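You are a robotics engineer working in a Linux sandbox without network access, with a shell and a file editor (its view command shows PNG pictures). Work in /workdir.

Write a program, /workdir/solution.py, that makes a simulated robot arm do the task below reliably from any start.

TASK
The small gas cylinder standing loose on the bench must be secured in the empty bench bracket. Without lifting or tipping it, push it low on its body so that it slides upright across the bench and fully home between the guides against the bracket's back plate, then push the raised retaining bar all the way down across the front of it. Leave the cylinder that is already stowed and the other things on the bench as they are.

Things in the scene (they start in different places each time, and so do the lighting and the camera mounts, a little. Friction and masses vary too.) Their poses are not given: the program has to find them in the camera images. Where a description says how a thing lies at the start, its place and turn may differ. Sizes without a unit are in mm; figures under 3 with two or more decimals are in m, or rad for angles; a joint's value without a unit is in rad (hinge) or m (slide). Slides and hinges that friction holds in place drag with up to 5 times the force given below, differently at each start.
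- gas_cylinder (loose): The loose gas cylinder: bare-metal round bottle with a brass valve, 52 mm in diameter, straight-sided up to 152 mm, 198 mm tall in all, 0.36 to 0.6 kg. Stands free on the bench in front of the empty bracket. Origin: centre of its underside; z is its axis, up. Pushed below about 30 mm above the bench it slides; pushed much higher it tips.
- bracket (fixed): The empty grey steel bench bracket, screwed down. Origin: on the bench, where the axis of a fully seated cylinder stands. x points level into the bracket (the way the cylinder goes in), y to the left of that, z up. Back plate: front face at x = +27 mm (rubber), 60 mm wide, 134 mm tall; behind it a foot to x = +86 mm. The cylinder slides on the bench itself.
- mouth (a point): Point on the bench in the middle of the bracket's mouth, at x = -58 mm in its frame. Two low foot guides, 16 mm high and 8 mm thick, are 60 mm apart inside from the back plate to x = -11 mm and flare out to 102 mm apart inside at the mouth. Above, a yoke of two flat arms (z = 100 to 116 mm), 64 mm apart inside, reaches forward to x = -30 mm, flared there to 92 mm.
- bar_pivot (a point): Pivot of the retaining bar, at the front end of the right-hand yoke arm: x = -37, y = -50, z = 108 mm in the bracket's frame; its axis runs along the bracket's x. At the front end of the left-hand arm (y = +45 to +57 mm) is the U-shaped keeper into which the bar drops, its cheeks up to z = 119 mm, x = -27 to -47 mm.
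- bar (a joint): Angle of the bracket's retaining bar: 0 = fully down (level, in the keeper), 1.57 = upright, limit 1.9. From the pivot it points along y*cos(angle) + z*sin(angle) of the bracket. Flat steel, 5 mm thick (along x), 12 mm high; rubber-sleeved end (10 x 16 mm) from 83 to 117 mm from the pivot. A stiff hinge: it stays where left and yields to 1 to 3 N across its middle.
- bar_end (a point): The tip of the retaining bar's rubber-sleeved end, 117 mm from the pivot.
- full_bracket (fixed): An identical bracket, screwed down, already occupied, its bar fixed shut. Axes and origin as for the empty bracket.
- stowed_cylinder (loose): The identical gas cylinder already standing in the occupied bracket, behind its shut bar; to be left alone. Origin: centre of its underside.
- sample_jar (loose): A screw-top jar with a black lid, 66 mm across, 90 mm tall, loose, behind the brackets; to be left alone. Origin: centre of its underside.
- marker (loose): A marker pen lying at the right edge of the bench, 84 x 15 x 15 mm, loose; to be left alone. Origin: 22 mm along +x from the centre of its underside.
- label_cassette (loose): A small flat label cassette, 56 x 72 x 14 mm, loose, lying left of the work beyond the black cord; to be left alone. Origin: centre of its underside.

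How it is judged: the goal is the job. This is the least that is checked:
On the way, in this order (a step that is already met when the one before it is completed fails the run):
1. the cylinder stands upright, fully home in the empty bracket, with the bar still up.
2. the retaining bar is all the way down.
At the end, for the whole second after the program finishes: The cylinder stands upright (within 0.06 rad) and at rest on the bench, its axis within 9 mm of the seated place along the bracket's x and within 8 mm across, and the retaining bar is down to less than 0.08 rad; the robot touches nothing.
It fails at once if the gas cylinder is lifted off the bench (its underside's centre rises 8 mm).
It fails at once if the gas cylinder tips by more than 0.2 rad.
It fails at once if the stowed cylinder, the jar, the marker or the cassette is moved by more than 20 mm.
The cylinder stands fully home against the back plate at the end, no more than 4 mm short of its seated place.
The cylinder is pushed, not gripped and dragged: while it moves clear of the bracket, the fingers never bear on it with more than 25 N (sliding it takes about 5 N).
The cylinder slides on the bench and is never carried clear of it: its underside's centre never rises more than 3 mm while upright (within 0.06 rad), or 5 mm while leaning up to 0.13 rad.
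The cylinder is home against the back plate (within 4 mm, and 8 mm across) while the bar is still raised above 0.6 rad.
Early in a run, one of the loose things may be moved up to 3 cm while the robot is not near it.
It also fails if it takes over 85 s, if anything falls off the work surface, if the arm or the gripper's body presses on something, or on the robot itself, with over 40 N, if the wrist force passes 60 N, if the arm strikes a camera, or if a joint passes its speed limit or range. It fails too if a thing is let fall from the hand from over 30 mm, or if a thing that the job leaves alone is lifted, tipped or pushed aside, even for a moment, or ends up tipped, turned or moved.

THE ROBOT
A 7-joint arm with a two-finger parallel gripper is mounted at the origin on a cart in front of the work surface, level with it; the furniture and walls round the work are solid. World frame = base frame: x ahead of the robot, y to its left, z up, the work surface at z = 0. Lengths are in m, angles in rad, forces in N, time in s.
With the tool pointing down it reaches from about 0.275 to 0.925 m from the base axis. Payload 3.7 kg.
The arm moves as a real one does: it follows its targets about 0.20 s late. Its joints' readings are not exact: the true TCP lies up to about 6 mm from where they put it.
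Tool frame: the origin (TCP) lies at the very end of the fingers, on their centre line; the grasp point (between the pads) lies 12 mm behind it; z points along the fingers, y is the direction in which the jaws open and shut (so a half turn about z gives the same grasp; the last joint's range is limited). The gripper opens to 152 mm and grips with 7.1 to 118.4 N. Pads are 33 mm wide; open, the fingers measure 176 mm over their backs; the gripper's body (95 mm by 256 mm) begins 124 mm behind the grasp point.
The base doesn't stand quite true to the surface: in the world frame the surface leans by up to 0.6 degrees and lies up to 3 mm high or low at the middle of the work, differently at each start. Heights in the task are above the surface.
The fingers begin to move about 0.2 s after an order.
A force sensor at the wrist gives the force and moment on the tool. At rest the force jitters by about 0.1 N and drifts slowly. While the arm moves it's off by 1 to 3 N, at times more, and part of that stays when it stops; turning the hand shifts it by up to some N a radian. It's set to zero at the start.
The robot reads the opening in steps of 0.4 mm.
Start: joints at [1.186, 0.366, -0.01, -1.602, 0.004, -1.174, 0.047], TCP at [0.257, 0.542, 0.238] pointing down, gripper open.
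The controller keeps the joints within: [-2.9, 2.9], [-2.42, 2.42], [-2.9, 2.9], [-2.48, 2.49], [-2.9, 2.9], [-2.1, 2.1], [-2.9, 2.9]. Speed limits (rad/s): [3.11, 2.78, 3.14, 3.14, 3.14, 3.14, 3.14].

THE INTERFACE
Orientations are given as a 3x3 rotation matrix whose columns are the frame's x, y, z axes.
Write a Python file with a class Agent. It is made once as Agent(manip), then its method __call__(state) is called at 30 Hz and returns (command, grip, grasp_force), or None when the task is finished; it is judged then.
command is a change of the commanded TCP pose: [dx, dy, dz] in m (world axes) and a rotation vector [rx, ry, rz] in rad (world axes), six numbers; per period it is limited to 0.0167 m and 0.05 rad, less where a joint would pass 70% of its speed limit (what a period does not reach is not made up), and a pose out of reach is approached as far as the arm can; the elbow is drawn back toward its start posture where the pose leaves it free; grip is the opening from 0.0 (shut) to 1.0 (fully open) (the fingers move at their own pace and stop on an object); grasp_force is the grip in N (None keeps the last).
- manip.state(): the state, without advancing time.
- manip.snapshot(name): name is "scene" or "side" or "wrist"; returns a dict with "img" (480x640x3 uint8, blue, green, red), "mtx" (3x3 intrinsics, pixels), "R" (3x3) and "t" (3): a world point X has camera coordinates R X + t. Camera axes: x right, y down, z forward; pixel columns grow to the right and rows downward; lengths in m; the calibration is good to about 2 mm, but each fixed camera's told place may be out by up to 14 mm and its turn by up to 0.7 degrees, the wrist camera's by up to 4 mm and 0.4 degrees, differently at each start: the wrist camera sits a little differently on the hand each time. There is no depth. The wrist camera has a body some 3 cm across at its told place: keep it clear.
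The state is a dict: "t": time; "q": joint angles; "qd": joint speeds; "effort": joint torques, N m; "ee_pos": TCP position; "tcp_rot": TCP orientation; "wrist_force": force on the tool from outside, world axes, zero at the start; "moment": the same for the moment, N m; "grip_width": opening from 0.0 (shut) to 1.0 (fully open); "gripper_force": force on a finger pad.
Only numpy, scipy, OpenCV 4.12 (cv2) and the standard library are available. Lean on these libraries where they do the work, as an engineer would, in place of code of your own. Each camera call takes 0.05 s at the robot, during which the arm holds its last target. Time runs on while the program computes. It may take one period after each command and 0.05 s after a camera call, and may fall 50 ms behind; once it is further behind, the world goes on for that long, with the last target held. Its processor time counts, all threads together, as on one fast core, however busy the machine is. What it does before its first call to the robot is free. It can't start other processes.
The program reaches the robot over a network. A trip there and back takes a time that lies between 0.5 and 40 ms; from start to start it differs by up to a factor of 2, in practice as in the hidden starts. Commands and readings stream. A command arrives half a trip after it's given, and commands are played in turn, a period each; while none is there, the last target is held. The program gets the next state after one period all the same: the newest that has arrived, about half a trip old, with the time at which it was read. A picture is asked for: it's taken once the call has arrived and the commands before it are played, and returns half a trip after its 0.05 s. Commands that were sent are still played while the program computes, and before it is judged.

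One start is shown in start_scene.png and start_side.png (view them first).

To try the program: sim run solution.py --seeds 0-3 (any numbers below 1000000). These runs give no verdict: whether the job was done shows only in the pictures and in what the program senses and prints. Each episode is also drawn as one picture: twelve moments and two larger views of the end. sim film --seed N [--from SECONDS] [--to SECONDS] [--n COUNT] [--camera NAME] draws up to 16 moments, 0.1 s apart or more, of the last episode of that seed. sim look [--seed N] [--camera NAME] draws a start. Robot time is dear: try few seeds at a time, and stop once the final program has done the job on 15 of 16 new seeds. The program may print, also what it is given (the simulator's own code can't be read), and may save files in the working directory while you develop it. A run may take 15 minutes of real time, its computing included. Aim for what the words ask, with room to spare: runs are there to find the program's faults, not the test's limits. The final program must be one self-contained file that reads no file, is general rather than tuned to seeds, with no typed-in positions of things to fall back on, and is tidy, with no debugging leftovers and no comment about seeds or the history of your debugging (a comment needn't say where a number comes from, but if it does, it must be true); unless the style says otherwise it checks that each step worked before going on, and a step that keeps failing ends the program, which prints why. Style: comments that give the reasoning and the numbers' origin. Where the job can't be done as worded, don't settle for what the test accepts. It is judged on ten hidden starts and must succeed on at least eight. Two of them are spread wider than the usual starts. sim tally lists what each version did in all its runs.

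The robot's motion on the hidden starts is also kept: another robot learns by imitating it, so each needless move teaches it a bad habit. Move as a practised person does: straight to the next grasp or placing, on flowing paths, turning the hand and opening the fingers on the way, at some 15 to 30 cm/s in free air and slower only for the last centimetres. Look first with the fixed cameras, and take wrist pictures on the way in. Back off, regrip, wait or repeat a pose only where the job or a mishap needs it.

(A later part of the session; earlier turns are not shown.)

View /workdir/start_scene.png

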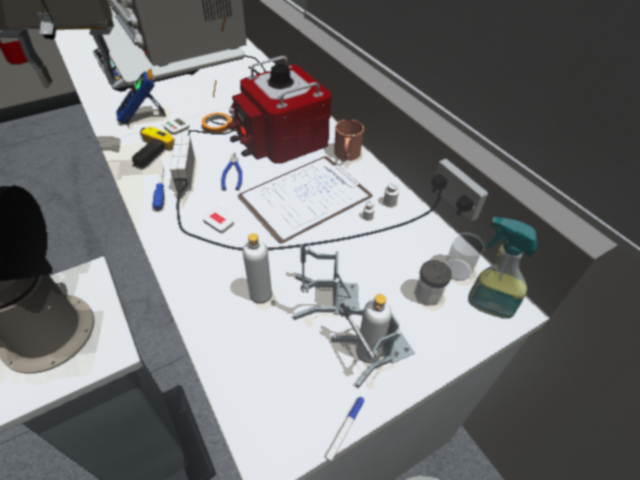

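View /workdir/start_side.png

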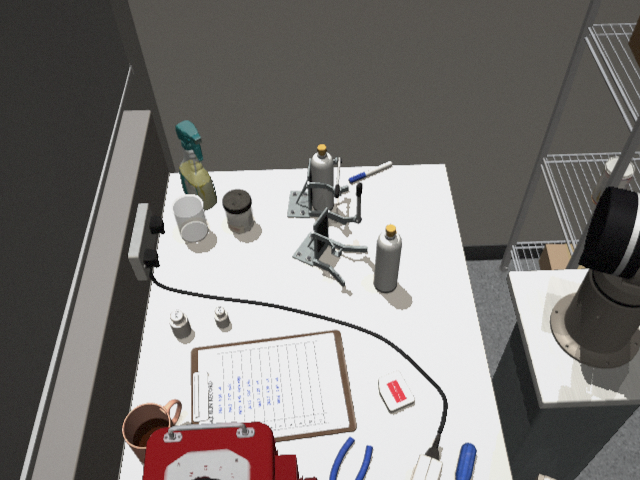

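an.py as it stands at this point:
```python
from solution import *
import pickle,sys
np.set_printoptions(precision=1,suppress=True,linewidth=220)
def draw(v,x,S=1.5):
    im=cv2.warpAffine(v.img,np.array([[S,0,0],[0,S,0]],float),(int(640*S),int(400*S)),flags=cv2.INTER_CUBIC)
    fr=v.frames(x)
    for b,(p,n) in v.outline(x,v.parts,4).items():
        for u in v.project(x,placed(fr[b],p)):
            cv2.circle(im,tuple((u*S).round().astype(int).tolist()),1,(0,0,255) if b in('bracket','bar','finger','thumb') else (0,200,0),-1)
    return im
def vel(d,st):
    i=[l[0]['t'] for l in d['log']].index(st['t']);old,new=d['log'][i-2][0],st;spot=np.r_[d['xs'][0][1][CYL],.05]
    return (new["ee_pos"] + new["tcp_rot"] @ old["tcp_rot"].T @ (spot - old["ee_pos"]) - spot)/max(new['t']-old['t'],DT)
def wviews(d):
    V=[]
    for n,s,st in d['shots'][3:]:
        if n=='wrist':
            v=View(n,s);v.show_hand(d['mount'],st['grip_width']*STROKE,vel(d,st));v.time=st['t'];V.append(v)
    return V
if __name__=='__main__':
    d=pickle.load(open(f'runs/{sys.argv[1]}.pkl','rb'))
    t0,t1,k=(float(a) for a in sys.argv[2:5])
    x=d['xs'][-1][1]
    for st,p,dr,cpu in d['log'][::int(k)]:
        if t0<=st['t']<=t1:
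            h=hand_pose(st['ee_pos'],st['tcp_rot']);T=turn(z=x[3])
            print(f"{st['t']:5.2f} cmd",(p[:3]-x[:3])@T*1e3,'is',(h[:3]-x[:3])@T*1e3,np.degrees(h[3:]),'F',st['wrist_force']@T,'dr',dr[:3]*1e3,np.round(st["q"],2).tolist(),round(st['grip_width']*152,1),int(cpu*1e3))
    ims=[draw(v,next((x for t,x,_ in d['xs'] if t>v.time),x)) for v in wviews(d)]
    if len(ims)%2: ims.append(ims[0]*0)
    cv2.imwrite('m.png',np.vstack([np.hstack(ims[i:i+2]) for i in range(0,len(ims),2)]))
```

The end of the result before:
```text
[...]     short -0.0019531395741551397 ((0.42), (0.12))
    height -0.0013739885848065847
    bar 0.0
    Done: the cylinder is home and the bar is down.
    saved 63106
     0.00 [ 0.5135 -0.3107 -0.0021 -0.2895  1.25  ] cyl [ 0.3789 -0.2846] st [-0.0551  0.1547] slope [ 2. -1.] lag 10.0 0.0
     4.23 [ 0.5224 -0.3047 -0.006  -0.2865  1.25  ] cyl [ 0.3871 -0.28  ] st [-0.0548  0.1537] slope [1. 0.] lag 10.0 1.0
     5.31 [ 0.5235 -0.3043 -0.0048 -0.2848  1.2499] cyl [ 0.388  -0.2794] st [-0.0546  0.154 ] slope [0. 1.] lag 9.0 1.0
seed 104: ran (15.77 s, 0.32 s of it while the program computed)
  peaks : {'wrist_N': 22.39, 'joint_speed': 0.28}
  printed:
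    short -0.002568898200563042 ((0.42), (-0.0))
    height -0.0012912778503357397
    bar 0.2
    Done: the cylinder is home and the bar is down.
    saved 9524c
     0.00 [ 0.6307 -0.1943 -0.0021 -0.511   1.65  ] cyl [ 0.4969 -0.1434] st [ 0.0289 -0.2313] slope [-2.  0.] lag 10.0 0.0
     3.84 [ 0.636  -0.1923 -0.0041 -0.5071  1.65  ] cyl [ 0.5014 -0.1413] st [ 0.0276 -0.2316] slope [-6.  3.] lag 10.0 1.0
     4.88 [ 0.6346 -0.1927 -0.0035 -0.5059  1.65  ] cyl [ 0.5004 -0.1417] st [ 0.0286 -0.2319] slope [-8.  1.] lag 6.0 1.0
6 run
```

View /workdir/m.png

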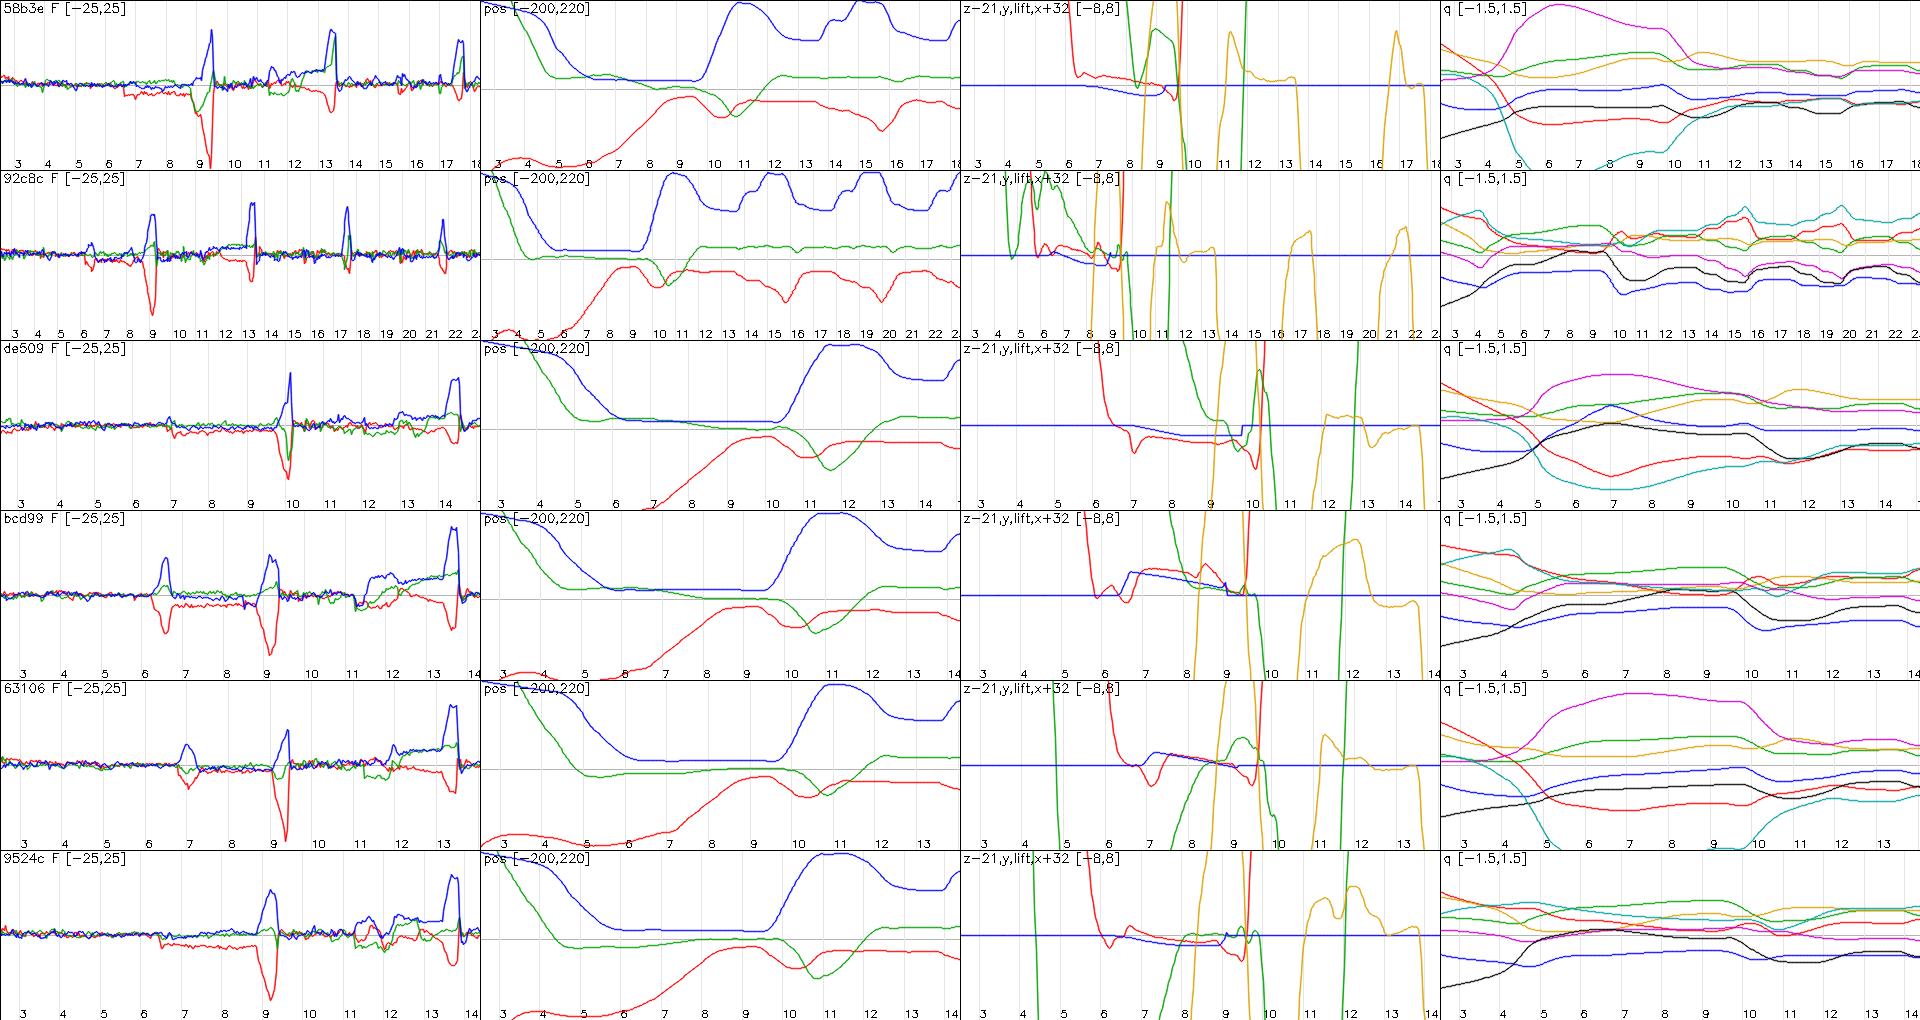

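```bash
cd /workdir; sed -i 's/np.round(st\["q"\],2)/np.round(st["q"],3)/' an.py; python3 an.py bcd99 5.4 7.1 2;echo; python3 an.py 63106 5.9 7.5 2; echo; python3 an.py 58b3e 12.4 13.8 2
```

```text
 5.45 cmd [-193.6   26.9   24. ] is [-200.1   27.2   37.5] [-26.   11.5  -0. ] F [0.1 1.1 0.5] dr [ 1.1 -1.7  0. ] [0.354, 0.325, -0.389, -2.464, 0.176, -0.196, 0.279] 26.0 0
 5.52 cmd [-191.1   26.9   23. ] is [-199.5   27.6   33.3] [-25.9  11.4  -0.1] F [ 0.   1.1 -0.4] dr [ 1.2 -1.7  0. ] [0.341, 0.336, -0.377, -2.465, 0.188, -0.186, 0.265] 26.0 0
 5.58 cmd [-188.9   26.9   22.5] is [-198.4   27.8   29.8] [-25.9  11.3  -0.2] F [ 0.3  0.5 -0.1] dr [ 1.2 -1.6  0. ] [0.328, 0.346, -0.365, -2.465, 0.196, -0.178, 0.255] 26.0 0
 5.65 cmd [-186.7   26.9   22.2] is [-197.6   27.5   26.8] [-25.9  11.2  -0.2] F [0.5 0.6 0.2] dr [ 1.2 -1.6  0. ] [0.315, 0.353, -0.355, -2.465, 0.201, -0.172, 0.248] 26.0 1
 5.72 cmd [-184.7   26.9   22. ] is [-197.2   26.8   24.5] [-25.9  11.1  -0.2] F [0.7 1.1 0.4] dr [ 1.1 -1.6  0. ] [0.304, 0.358, -0.347, -2.465, 0.204, -0.168, 0.241] 26.0 0
 5.78 cmd [-182.7   26.9   21.9] is [-196.9   25.9   22.8] [-25.9  10.9  -0.3] F [ 0.5  0.9 -0.1] dr [ 0.9 -1.5  0. ] [0.295, 0.362, -0.341, -2.465, 0.206, -0.166, 0.237] 26.0 1
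 5.85 cmd [-180.7   26.9   21.9] is [-196.    25.3   21.7] [-26.   10.8  -0.3] F [-0.7  0.3 -0.2] dr [ 0.5 -1.5  0. ] [0.287, 0.365, -0.336, -2.464, 0.206, -0.166, 0.233] 26.0 0
 5.92 cmd [-178.8   26.9   21.8] is [-192.9   25.8   21.7] [-25.9  10.9  -0.3] F [0.6 0.6 0.1] dr [ 0.2 -1.5  0. ] [0.28, 0.367, -0.332, -2.459, 0.207, -0.166, 0.23] 26.0 0
 5.98 cmd [-176.8   26.9   21.8] is [-189.    26.8   21.9] [-25.9  11.1  -0.2] F [0.8 0.5 0.3] dr [ 0.1 -1.4  0. ] [0.274, 0.369, -0.329, -2.454, 0.207, -0.166, 0.227] 26.0 0
 6.05 cmd [-174.8   26.8   21.8] is [-185.3   27.6   22.3] [-25.9  11.2  -0.1] F [ 0.6  1.1 -0.2] dr [ 0.1 -1.4  0. ] [0.269, 0.37, -0.326, -2.449, 0.207, -0.166, 0.225] 26.0 1
 6.12 cmd [-172.7   26.3   21.8] is [-181.9   28.2   22.5] [-25.9  11.4  -0.1] F [ 0.7  0.5 -0.2] dr [ 0.1 -1.3 -0. ] [0.263, 0.372, -0.324, -2.444, 0.207, -0.166, 0.222] 26.0 1
 6.18 cmd [-170.5   25.8   21.8] is [-178.8   28.6   22.7] [-26.   11.5  -0. ] F [0.3 0.7 0.2] dr [ 0.1 -1.2 -0.1] [0.258, 0.373, -0.322, -2.44, 0.207, -0.166, 0.22] 26.0 1
 6.25 cmd [-168.1   25.3   21.8] is [-176.4   28.7   22.7] [-26.   11.6   0. ] F [-1.5  1.3  0.7] dr [ 0.2 -1.1 -0.1] [0.254, 0.375, -0.32, -2.436, 0.207, -0.166, 0.218] 26.0 0
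 6.32 cmd [-165.5   24.7   21.8] is [-175.3   28.2   22.4] [-26.   11.6  -0. ] F [-3.9  1.3  1.9] dr [ 0.2 -1.1 -0.1] [0.249, 0.376, -0.318, -2.435, 0.207, -0.166, 0.216] 26.0 0
 6.38 cmd [-162.5   24.    21.8] is [-174.5   27.5   22. ] [-26.   11.6  -0. ] F [-4.4  1.3  2.6] dr [ 0.2 -1.  -0. ] [0.245, 0.378, -0.317, -2.433, 0.207, -0.166, 0.214] 26.0 0
 6.45 cmd [-159.    23.2   21.8] is [-173.7   26.7   21.6] [-26.   11.5  -0.1] F [-6.   2.6  5.2] dr [ 0.2 -1.   0.1] [0.241, 0.379, -0.315, -2.432, 0.207, -0.166, 0.211] 26.0 0
 6.52 cmd [-155.    22.3   21.7] is [-172.5   26.    21.3] [-26.   11.6  -0.1] F [-9.3  3.2  9.4] dr [ 0.2 -1.   0.6] [0.237, 0.381, -0.314, -2.432, 0.207, -0.164, 0.209] 26.0 0
 6.58 cmd [-150.3   21.2   21.7] is [-170.4   25.3   21.1] [-26.1  11.7  -0.1] F [-11.1   3.4  11.1] dr [ 0.2 -1.   1.3] [0.232, 0.382, -0.312, -2.431, 0.207, -0.16, 0.206] 26.0 0
 6.65 cmd [-145.1   20.    21.7] is [-167.6   24.6   21.1] [-26.1  12.   -0.1] F [-9.8  2.8  8.6] dr [ 0.2 -1.   1.9] [0.227, 0.384, -0.311, -2.43, 0.207, -0.155, 0.203] 26.0 0
 6.72 cmd [-139.9   18.9   21.7] is [-163.1   23.9   21.6] [-26.1  12.5  -0. ] F [-3.8  1.1  1. ] dr [ 0.2 -1.1  2.2] [0.222, 0.386, -0.31, -2.428, 0.207, -0.146, 0.2] 26.0 0
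 6.78 cmd [-134.7   17.7   21.6] is [-157.7   23.2   22.3] [-26.2  13.    0. ] F [-2.9  1.9 -0.6] dr [ 0.2 -1.   2.1] [0.216, 0.388, -0.309, -2.426, 0.207, -0.137, 0.196] 26.0 0
 6.85 cmd [-129.5   16.5   21.6] is [-152.    22.2   23. ] [-26.1  13.6   0. ] F [-2.7  1.2 -0.3] dr [ 0.2 -1.   2.1] [0.209, 0.39, -0.307, -2.424, 0.203, -0.128, 0.193] 26.0 0
 6.92 cmd [-124.3   15.3   21.6] is [-146.4   21.1   23.6] [-26.   14.1   0. ] F [-3.3  1.2  0.1] dr [ 0.3 -1.   2.1] [0.201, 0.392, -0.305, -2.421, 0.201, -0.118, 0.189] 26.0 0
 6.98 cmd [-119.1   14.1   21.6] is [-140.9   20.    23.9] [-26.   14.6  -0. ] F [-2.8  1.5 -0.3] dr [ 0.3 -0.9  2. ] [0.193, 0.395, -0.303, -2.42, 0.198, -0.107, 0.184] 26.0 0
 7.05 cmd [-113.9   12.9   21.5] is [-135.4   18.8   24. ] [-25.9  15.2  -0. ] F [-3.2  1.7 -1. ] dr [ 0.3 -0.9  2. ] [0.184, 0.398, -0.299, -2.418, 0.197, -0.096, 0.18] 26.0 2

 5.94 cmd [-178.3  -14.2   25.6] is [-183.7  -12.3   36.1] [-15.9  19.6   6.8] F [-2.6 -2.2 -0. ] dr [-0.8 -2.2  0. ] [-0.732, 0.387, -0.262, -2.332, 1.075, -0.462, -1.654] 26.0 0
 6.01 cmd [-175.9  -14.2   24.2] is [-182.6  -11.9   32.1] [-15.9  19.5   6.9] F [-2.2 -2.5 -0.8] dr [-0.7 -2.1  0. ] [-0.739, 0.396, -0.253, -2.333, 1.09, -0.456, -1.67] 26.0 1
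 6.08 cmd [-173.5  -14.2   23.4] is [-181.1  -11.6   28.8] [-15.9  19.6   6.9] F [-2.  -3.  -0.3] dr [-0.7 -2.   0. ] [-0.747, 0.404, -0.244, -2.333, 1.105, -0.45, -1.686] 26.0 0
 6.14 cmd [-171.2  -14.2   23. ] is [-179.3  -11.5   26.1] [-15.9  19.7   6.9] F [-2.  -2.7 -0. ] dr [-0.7 -1.9  0. ] [-0.755, 0.411, -0.235, -2.333, 1.122, -0.446, -1.704] 26.0 0
 6.21 cmd [-169.2  -14.2   22.7] is [-177.2  -11.5   24.1] [-15.9  19.8   6.9] F [-2.1 -2.9  0.1] dr [-0.6 -1.7  0. ] [-0.763, 0.416, -0.227, -2.334, 1.138, -0.442, -1.721] 26.0 1
 6.28 cmd [-167.2  -14.2   22.6] is [-175.   -11.5   22.7] [-15.9  20.1   7. ] F [-2.4 -2.9  0.2] dr [-0.6 -1.6  0. ] [-0.771, 0.42, -0.219, -2.335, 1.154, -0.438, -1.738] 26.0 0
 6.34 cmd [-165.2  -14.2   22.5] is [-172.8  -11.6   21.9] [-15.9  20.3   7. ] F [-1.8 -2.7 -0.9] dr [-0.5 -1.5  0. ] [-0.778, 0.422, -0.212, -2.335, 1.169, -0.436, -1.753] 26.0 0
 6.41 cmd [-163.2  -14.2   22.5] is [-170.6  -11.8   21.5] [-15.9  20.6   6.9] F [-2.3 -2.6 -0.5] dr [-0.5 -1.4  0. ] [-0.784, 0.424, -0.206, -2.335, 1.182, -0.434, -1.766] 26.0 0
 6.47 cmd [-161.2  -14.2   22.5] is [-168.5  -12.    21.2] [-16.   20.8   6.9] F [-1.8 -2.4 -0.1] dr [-0.4 -1.3  0. ] [-0.79, 0.426, -0.2, -2.335, 1.193, -0.432, -1.778] 26.0 0
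 6.54 cmd [-159.2  -14.2   22.5] is [-166.7  -12.1   21.1] [-16.   21.    6.9] F [-2.1 -2.7 -0.3] dr [-0.4 -1.2  0. ] [-0.794, 0.427, -0.196, -2.335, 1.204, -0.431, -1.787] 26.0 1
 6.61 cmd [-157.2  -14.    22.5] is [-165.   -12.    20.9] [-16.   21.2   6.9] F [-2.3 -3.1 -0.3] dr [-0.3 -1.1 -0. ] [-0.797, 0.428, -0.192, -2.335, 1.212, -0.43, -1.795] 26.0 1
 6.67 cmd [-155.1  -13.7   22.5] is [-163.1  -11.8   20.9] [-16.   21.4   6.9] F [-2.2 -2.7 -0.3] dr [-0.3 -1.  -0. ] [-0.8, 0.429, -0.188, -2.335, 1.222, -0.429, -1.805] 26.0 0
 6.74 cmd [-152.8  -13.4   22.5] is [-160.7  -12.1   21. ] [-16.   21.7   6.9] F [-1.9 -3.4  0.2] dr [-0.3 -0.9 -0.1] [-0.806, 0.43, -0.183, -2.335, 1.235, -0.428, -1.818] 26.0 1
 6.81 cmd [-150.4  -13.1   22.5] is [-159.1  -12.1   20.9] [-16.1  21.9   6.9] F [-5.5 -2.7  0.7] dr [-0.2 -0.8 -0.1] [-0.81, 0.431, -0.179, -2.335, 1.244, -0.427, -1.826] 26.0 0
 6.88 cmd [-147.7  -12.7   22.5] is [-158.   -12.    20.5] [-16.1  22.    6.9] F [-6.3 -3.6  2.6] dr [-0.2 -0.7 -0.1] [-0.811, 0.432, -0.176, -2.335, 1.25, -0.425, -1.83] 26.0 0
 6.94 cmd [-144.5  -12.2   22.5] is [-157.3  -11.6   20. ] [-16.2  22.    7. ] F [-7.4 -4.5  4.9] dr [-0.2 -0.6  0.1] [-0.811, 0.433, -0.174, -2.335, 1.253, -0.424, -1.83] 26.0 1
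 7.01 cmd [-140.8  -11.7   22.5] is [-157.   -11.4   19.5] [-16.3  21.9   7. ] F [-7.7 -5.3  5.9] dr [-0.1 -0.5  0.5] [-0.811, 0.434, -0.173, -2.335, 1.255, -0.422, -1.83] 26.0 0
 7.08 cmd [-136.4  -11.1   22.5] is [-156.3  -11.5   19. ] [-16.4  21.9   7. ] F [-8.5 -4.   4.8] dr [-0.1 -0.4  0.8] [-0.811, 0.435, -0.171, -2.334, 1.256, -0.421, -1.827] 26.0 1
 7.14 cmd [-131.5  -10.4   22.5] is [-154.   -11.7   19. ] [-16.6  21.9   7.1] F [-7.7 -4.4  3.9] dr [-0.1 -0.3  1.1] [-0.809, 0.437, -0.17, -2.331, 1.256, -0.42, -1.821] 26.0 0
 7.21 cmd [-126.3   -9.7   22.5] is [-150.6  -11.8   19.3] [-16.6  22.    7.1] F [-6.  -3.8  1.5] dr [-0.1 -0.3  1.2] [-0.805, 0.438, -0.168, -2.327, 1.256, -0.418, -1.814] 26.0 0
 7.28 cmd [-121.    -9.    22.5] is [-145.9  -11.5   19.7] [-16.7  22.2   7.1] F [-5.2 -3.  -1.4] dr [-0.1 -0.3  1.2] [-0.799, 0.44, -0.166, -2.321, 1.256, -0.417, -1.804] 26.0 0
 7.34 cmd [-115.7   -8.2   22.5] is [-139.7  -11.2   20.5] [-16.6  22.4   7.1] F [-3.6 -3.5 -2.3] dr [-0.1 -0.2  1.1] [-0.792, 0.441, -0.163, -2.313, 1.256, -0.415, -1.793] 26.0 0
 7.41 cmd [-110.4   -7.5   22.5] is [-133.1  -10.5   21.1] [-16.6  22.6   7. ] F [-3.4 -3.3 -1.9] dr [-0.1 -0.2  1.1] [-0.783, 0.444, -0.16, -2.305, 1.256, -0.413, -1.783] 26.0 1
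 7.47 cmd [-105.1   -6.8   22.5] is [-126.5   -9.6   21.6] [-16.5  22.7   7. ] F [-4.2 -3.1 -1.4] dr [-0.1 -0.2  1. ] [-0.775, 0.446, -0.157, -2.297, 1.256, -0.41, -1.772] 26.0 0

12.43 cmd [-31.4  29.7 126. ] is [-31.5  32.6 136.2] [-17.2  23.9  -0.1] F [-3.8 -4.7  2.5] dr [0.5 0.9 0. ] [-0.262, 0.343, -0.173, -2.047, 0.299, -0.355, -0.372] 0.4 0
12.49 cmd [-31.4  29.6 124.7] is [-31.4  33.  132.6] [-17.3  23.9  -0. ] F [-3.8 -2.2  2.9] dr [0.6 1.  0. ] [-0.267, 0.347, -0.167, -2.052, 0.302, -0.346, -0.375] 0.4 0
12.56 cmd [-31.4  29.6 123.7] is [-31.4  32.9 129.8] [-17.3  23.9   0. ] F [-3.8 -0.7  2.9] dr [0.6 1.2 0. ] [-0.273, 0.35, -0.161, -2.055, 0.305, -0.339, -0.377] 0.4 0
12.62 cmd [-31.4  29.5 123. ] is [-31.6  32.3 127.5] [-17.4  23.9   0.1] F [-4.3  0.4  2.9] dr [0.7 1.3 0. ] [-0.278, 0.352, -0.155, -2.058, 0.306, -0.333, -0.378] 0.4 0
12.69 cmd [-31.4  29.5 122.3] is [-31.6  31.4 125.9] [-17.5  24.    0.1] F [-4.3  0.   3.5] dr [0.7 1.4 0. ] [-0.283, 0.354, -0.151, -2.061, 0.307, -0.328, -0.379] 0.4 0
12.76 cmd [-31.4  29.4 121.8] is [-31.7  30.4 124.6] [-17.6  24.    0.1] F [-4.6 -0.3  3. ] dr [0.7 1.5 0. ] [-0.287, 0.355, -0.148, -2.063, 0.307, -0.324, -0.379] 0.4 0
12.82 cmd [-31.4  29.4 121.3] is [-31.7  29.7 123.6] [-17.7  24.    0.1] F [-5.   0.2  3.3] dr [0.7 1.5 0. ] [-0.291, 0.356, -0.145, -2.065, 0.307, -0.32, -0.379] 0.4 0
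12.89 cmd [-31.4  29.4 120.9] is [-31.6  29.2 122.8] [-17.8  24.    0.1] F [-4.9  0.3  3.6] dr [0.6 1.4 0. ] [-0.294, 0.357, -0.142, -2.066, 0.307, -0.318, -0.379] 0.4 0
12.96 cmd [-31.4  29.4 120.4] is [-31.6  28.9 122.1] [-17.8  24.1   0.1] F [-4.8  0.6  3.9] dr [0.6 1.4 0. ] [-0.297, 0.358, -0.14, -2.067, 0.307, -0.315, -0.379] 0.4 0
13.03 cmd [-31.4  29.4 119.9] is [-31.6  28.9 121.5] [-17.8  24.1   0.1] F [-5.1  0.4  3.6] dr [0.6 1.4 0. ] [-0.299, 0.358, -0.137, -2.068, 0.307, -0.313, -0.379] 0.4 0
13.09 cmd [-31.4  29.4 119.5] is [-31.6  29.  120.9] [-17.8  24.1   0.1] F [-5.2  0.3  3.4] dr [0.6 1.4 0. ] [-0.301, 0.359, -0.135, -2.069, 0.307, -0.312, -0.379] 0.4 1
13.16 cmd [-31.4  29.4 119. ] is [-31.6  29.  120.4] [-17.9  24.1   0.2] F [-5.7 -0.1  3.7] dr [0.6 1.4 0. ] [-0.302, 0.359, -0.133, -2.07, 0.307, -0.31, -0.378] 0.4 1
13.22 cmd [-31.4  29.5 118.5] is [-31.5  29.  120. ] [-17.9  24.1   0.2] F [-6.5  1.1  6.6] dr [0.6 1.3 0. ] [-0.304, 0.36, -0.131, -2.071, 0.306, -0.308, -0.376] 0.4 1
13.29 cmd [-31.4  29.5 123.2] is [-31.4  29.1 119.6] [-17.9  24.1   0.2] F [-8.8  1.5 10.7] dr [0.6 1.3 0. ] [-0.305, 0.36, -0.129, -2.072, 0.304, -0.307, -0.375] 0.4 0
13.36 cmd [-31.5  29.5 126. ] is [-31.3  29.1 119.4] [-17.9  24.1   0.2] F [-10.5   1.9  14.2] dr [0.6 1.3 0. ] [-0.307, 0.36, -0.127, -2.072, 0.302, -0.306, -0.374] 0.4 0
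13.43 cmd [-32.   29.5 131. ] is [-31.2  29.1 119.3] [-17.9  24.1   0.1] F [-11.3   2.4  15.7] dr [0.6 1.3 0. ] [-0.307, 0.36, -0.126, -2.073, 0.3, -0.305, -0.372] 0.4 0
13.49 cmd [-33.3  29.5 138. ] is [-31.3  28.9 119.2] [-17.9  24.1   0.1] F [-10.5   7.3  14.8] dr [0.6 1.3 0. ] [-0.307, 0.36, -0.126, -2.073, 0.297, -0.305, -0.369] 0.4 0
13.56 cmd [-36.6  29.5 146.9] is [-31.6  28.6 119.3] [-18.   24.    0.1] F [-3.5 10.2 14.5] dr [0.6 1.2 0. ] [-0.307, 0.36, -0.126, -2.072, 0.294, -0.307, -0.364] 0.4 1
13.62 cmd [-42.5  29.5 155.9] is [-33.6  27.9 119.7] [-18.   23.7   0.1] F [-2.6 -2.5 -1.2] dr [0.4 1.2 0. ] [-0.307, 0.357, -0.127, -2.073, 0.286, -0.313, -0.357] 0.4 1
13.69 cmd [-48.6  29.5 162. ] is [-37.8  27.5 122.1] [-18.   23.3   0.1] F [-3.6 -3.7 -2.6] dr [-0.2  1.2  0. ] [-0.305, 0.35, -0.131, -2.073, 0.277, -0.327, -0.349] 0.4 0
13.76 cmd [-53.5  29.5 165.8] is [-40.9  26.9 129.5] [-18.   23.2   0.1] F [-3.  -3.2 -1.8] dr [-1.3  1.2  0. ] [-0.298, 0.336, -0.14, -2.07, 0.268, -0.345, -0.341] 0.4 0
```

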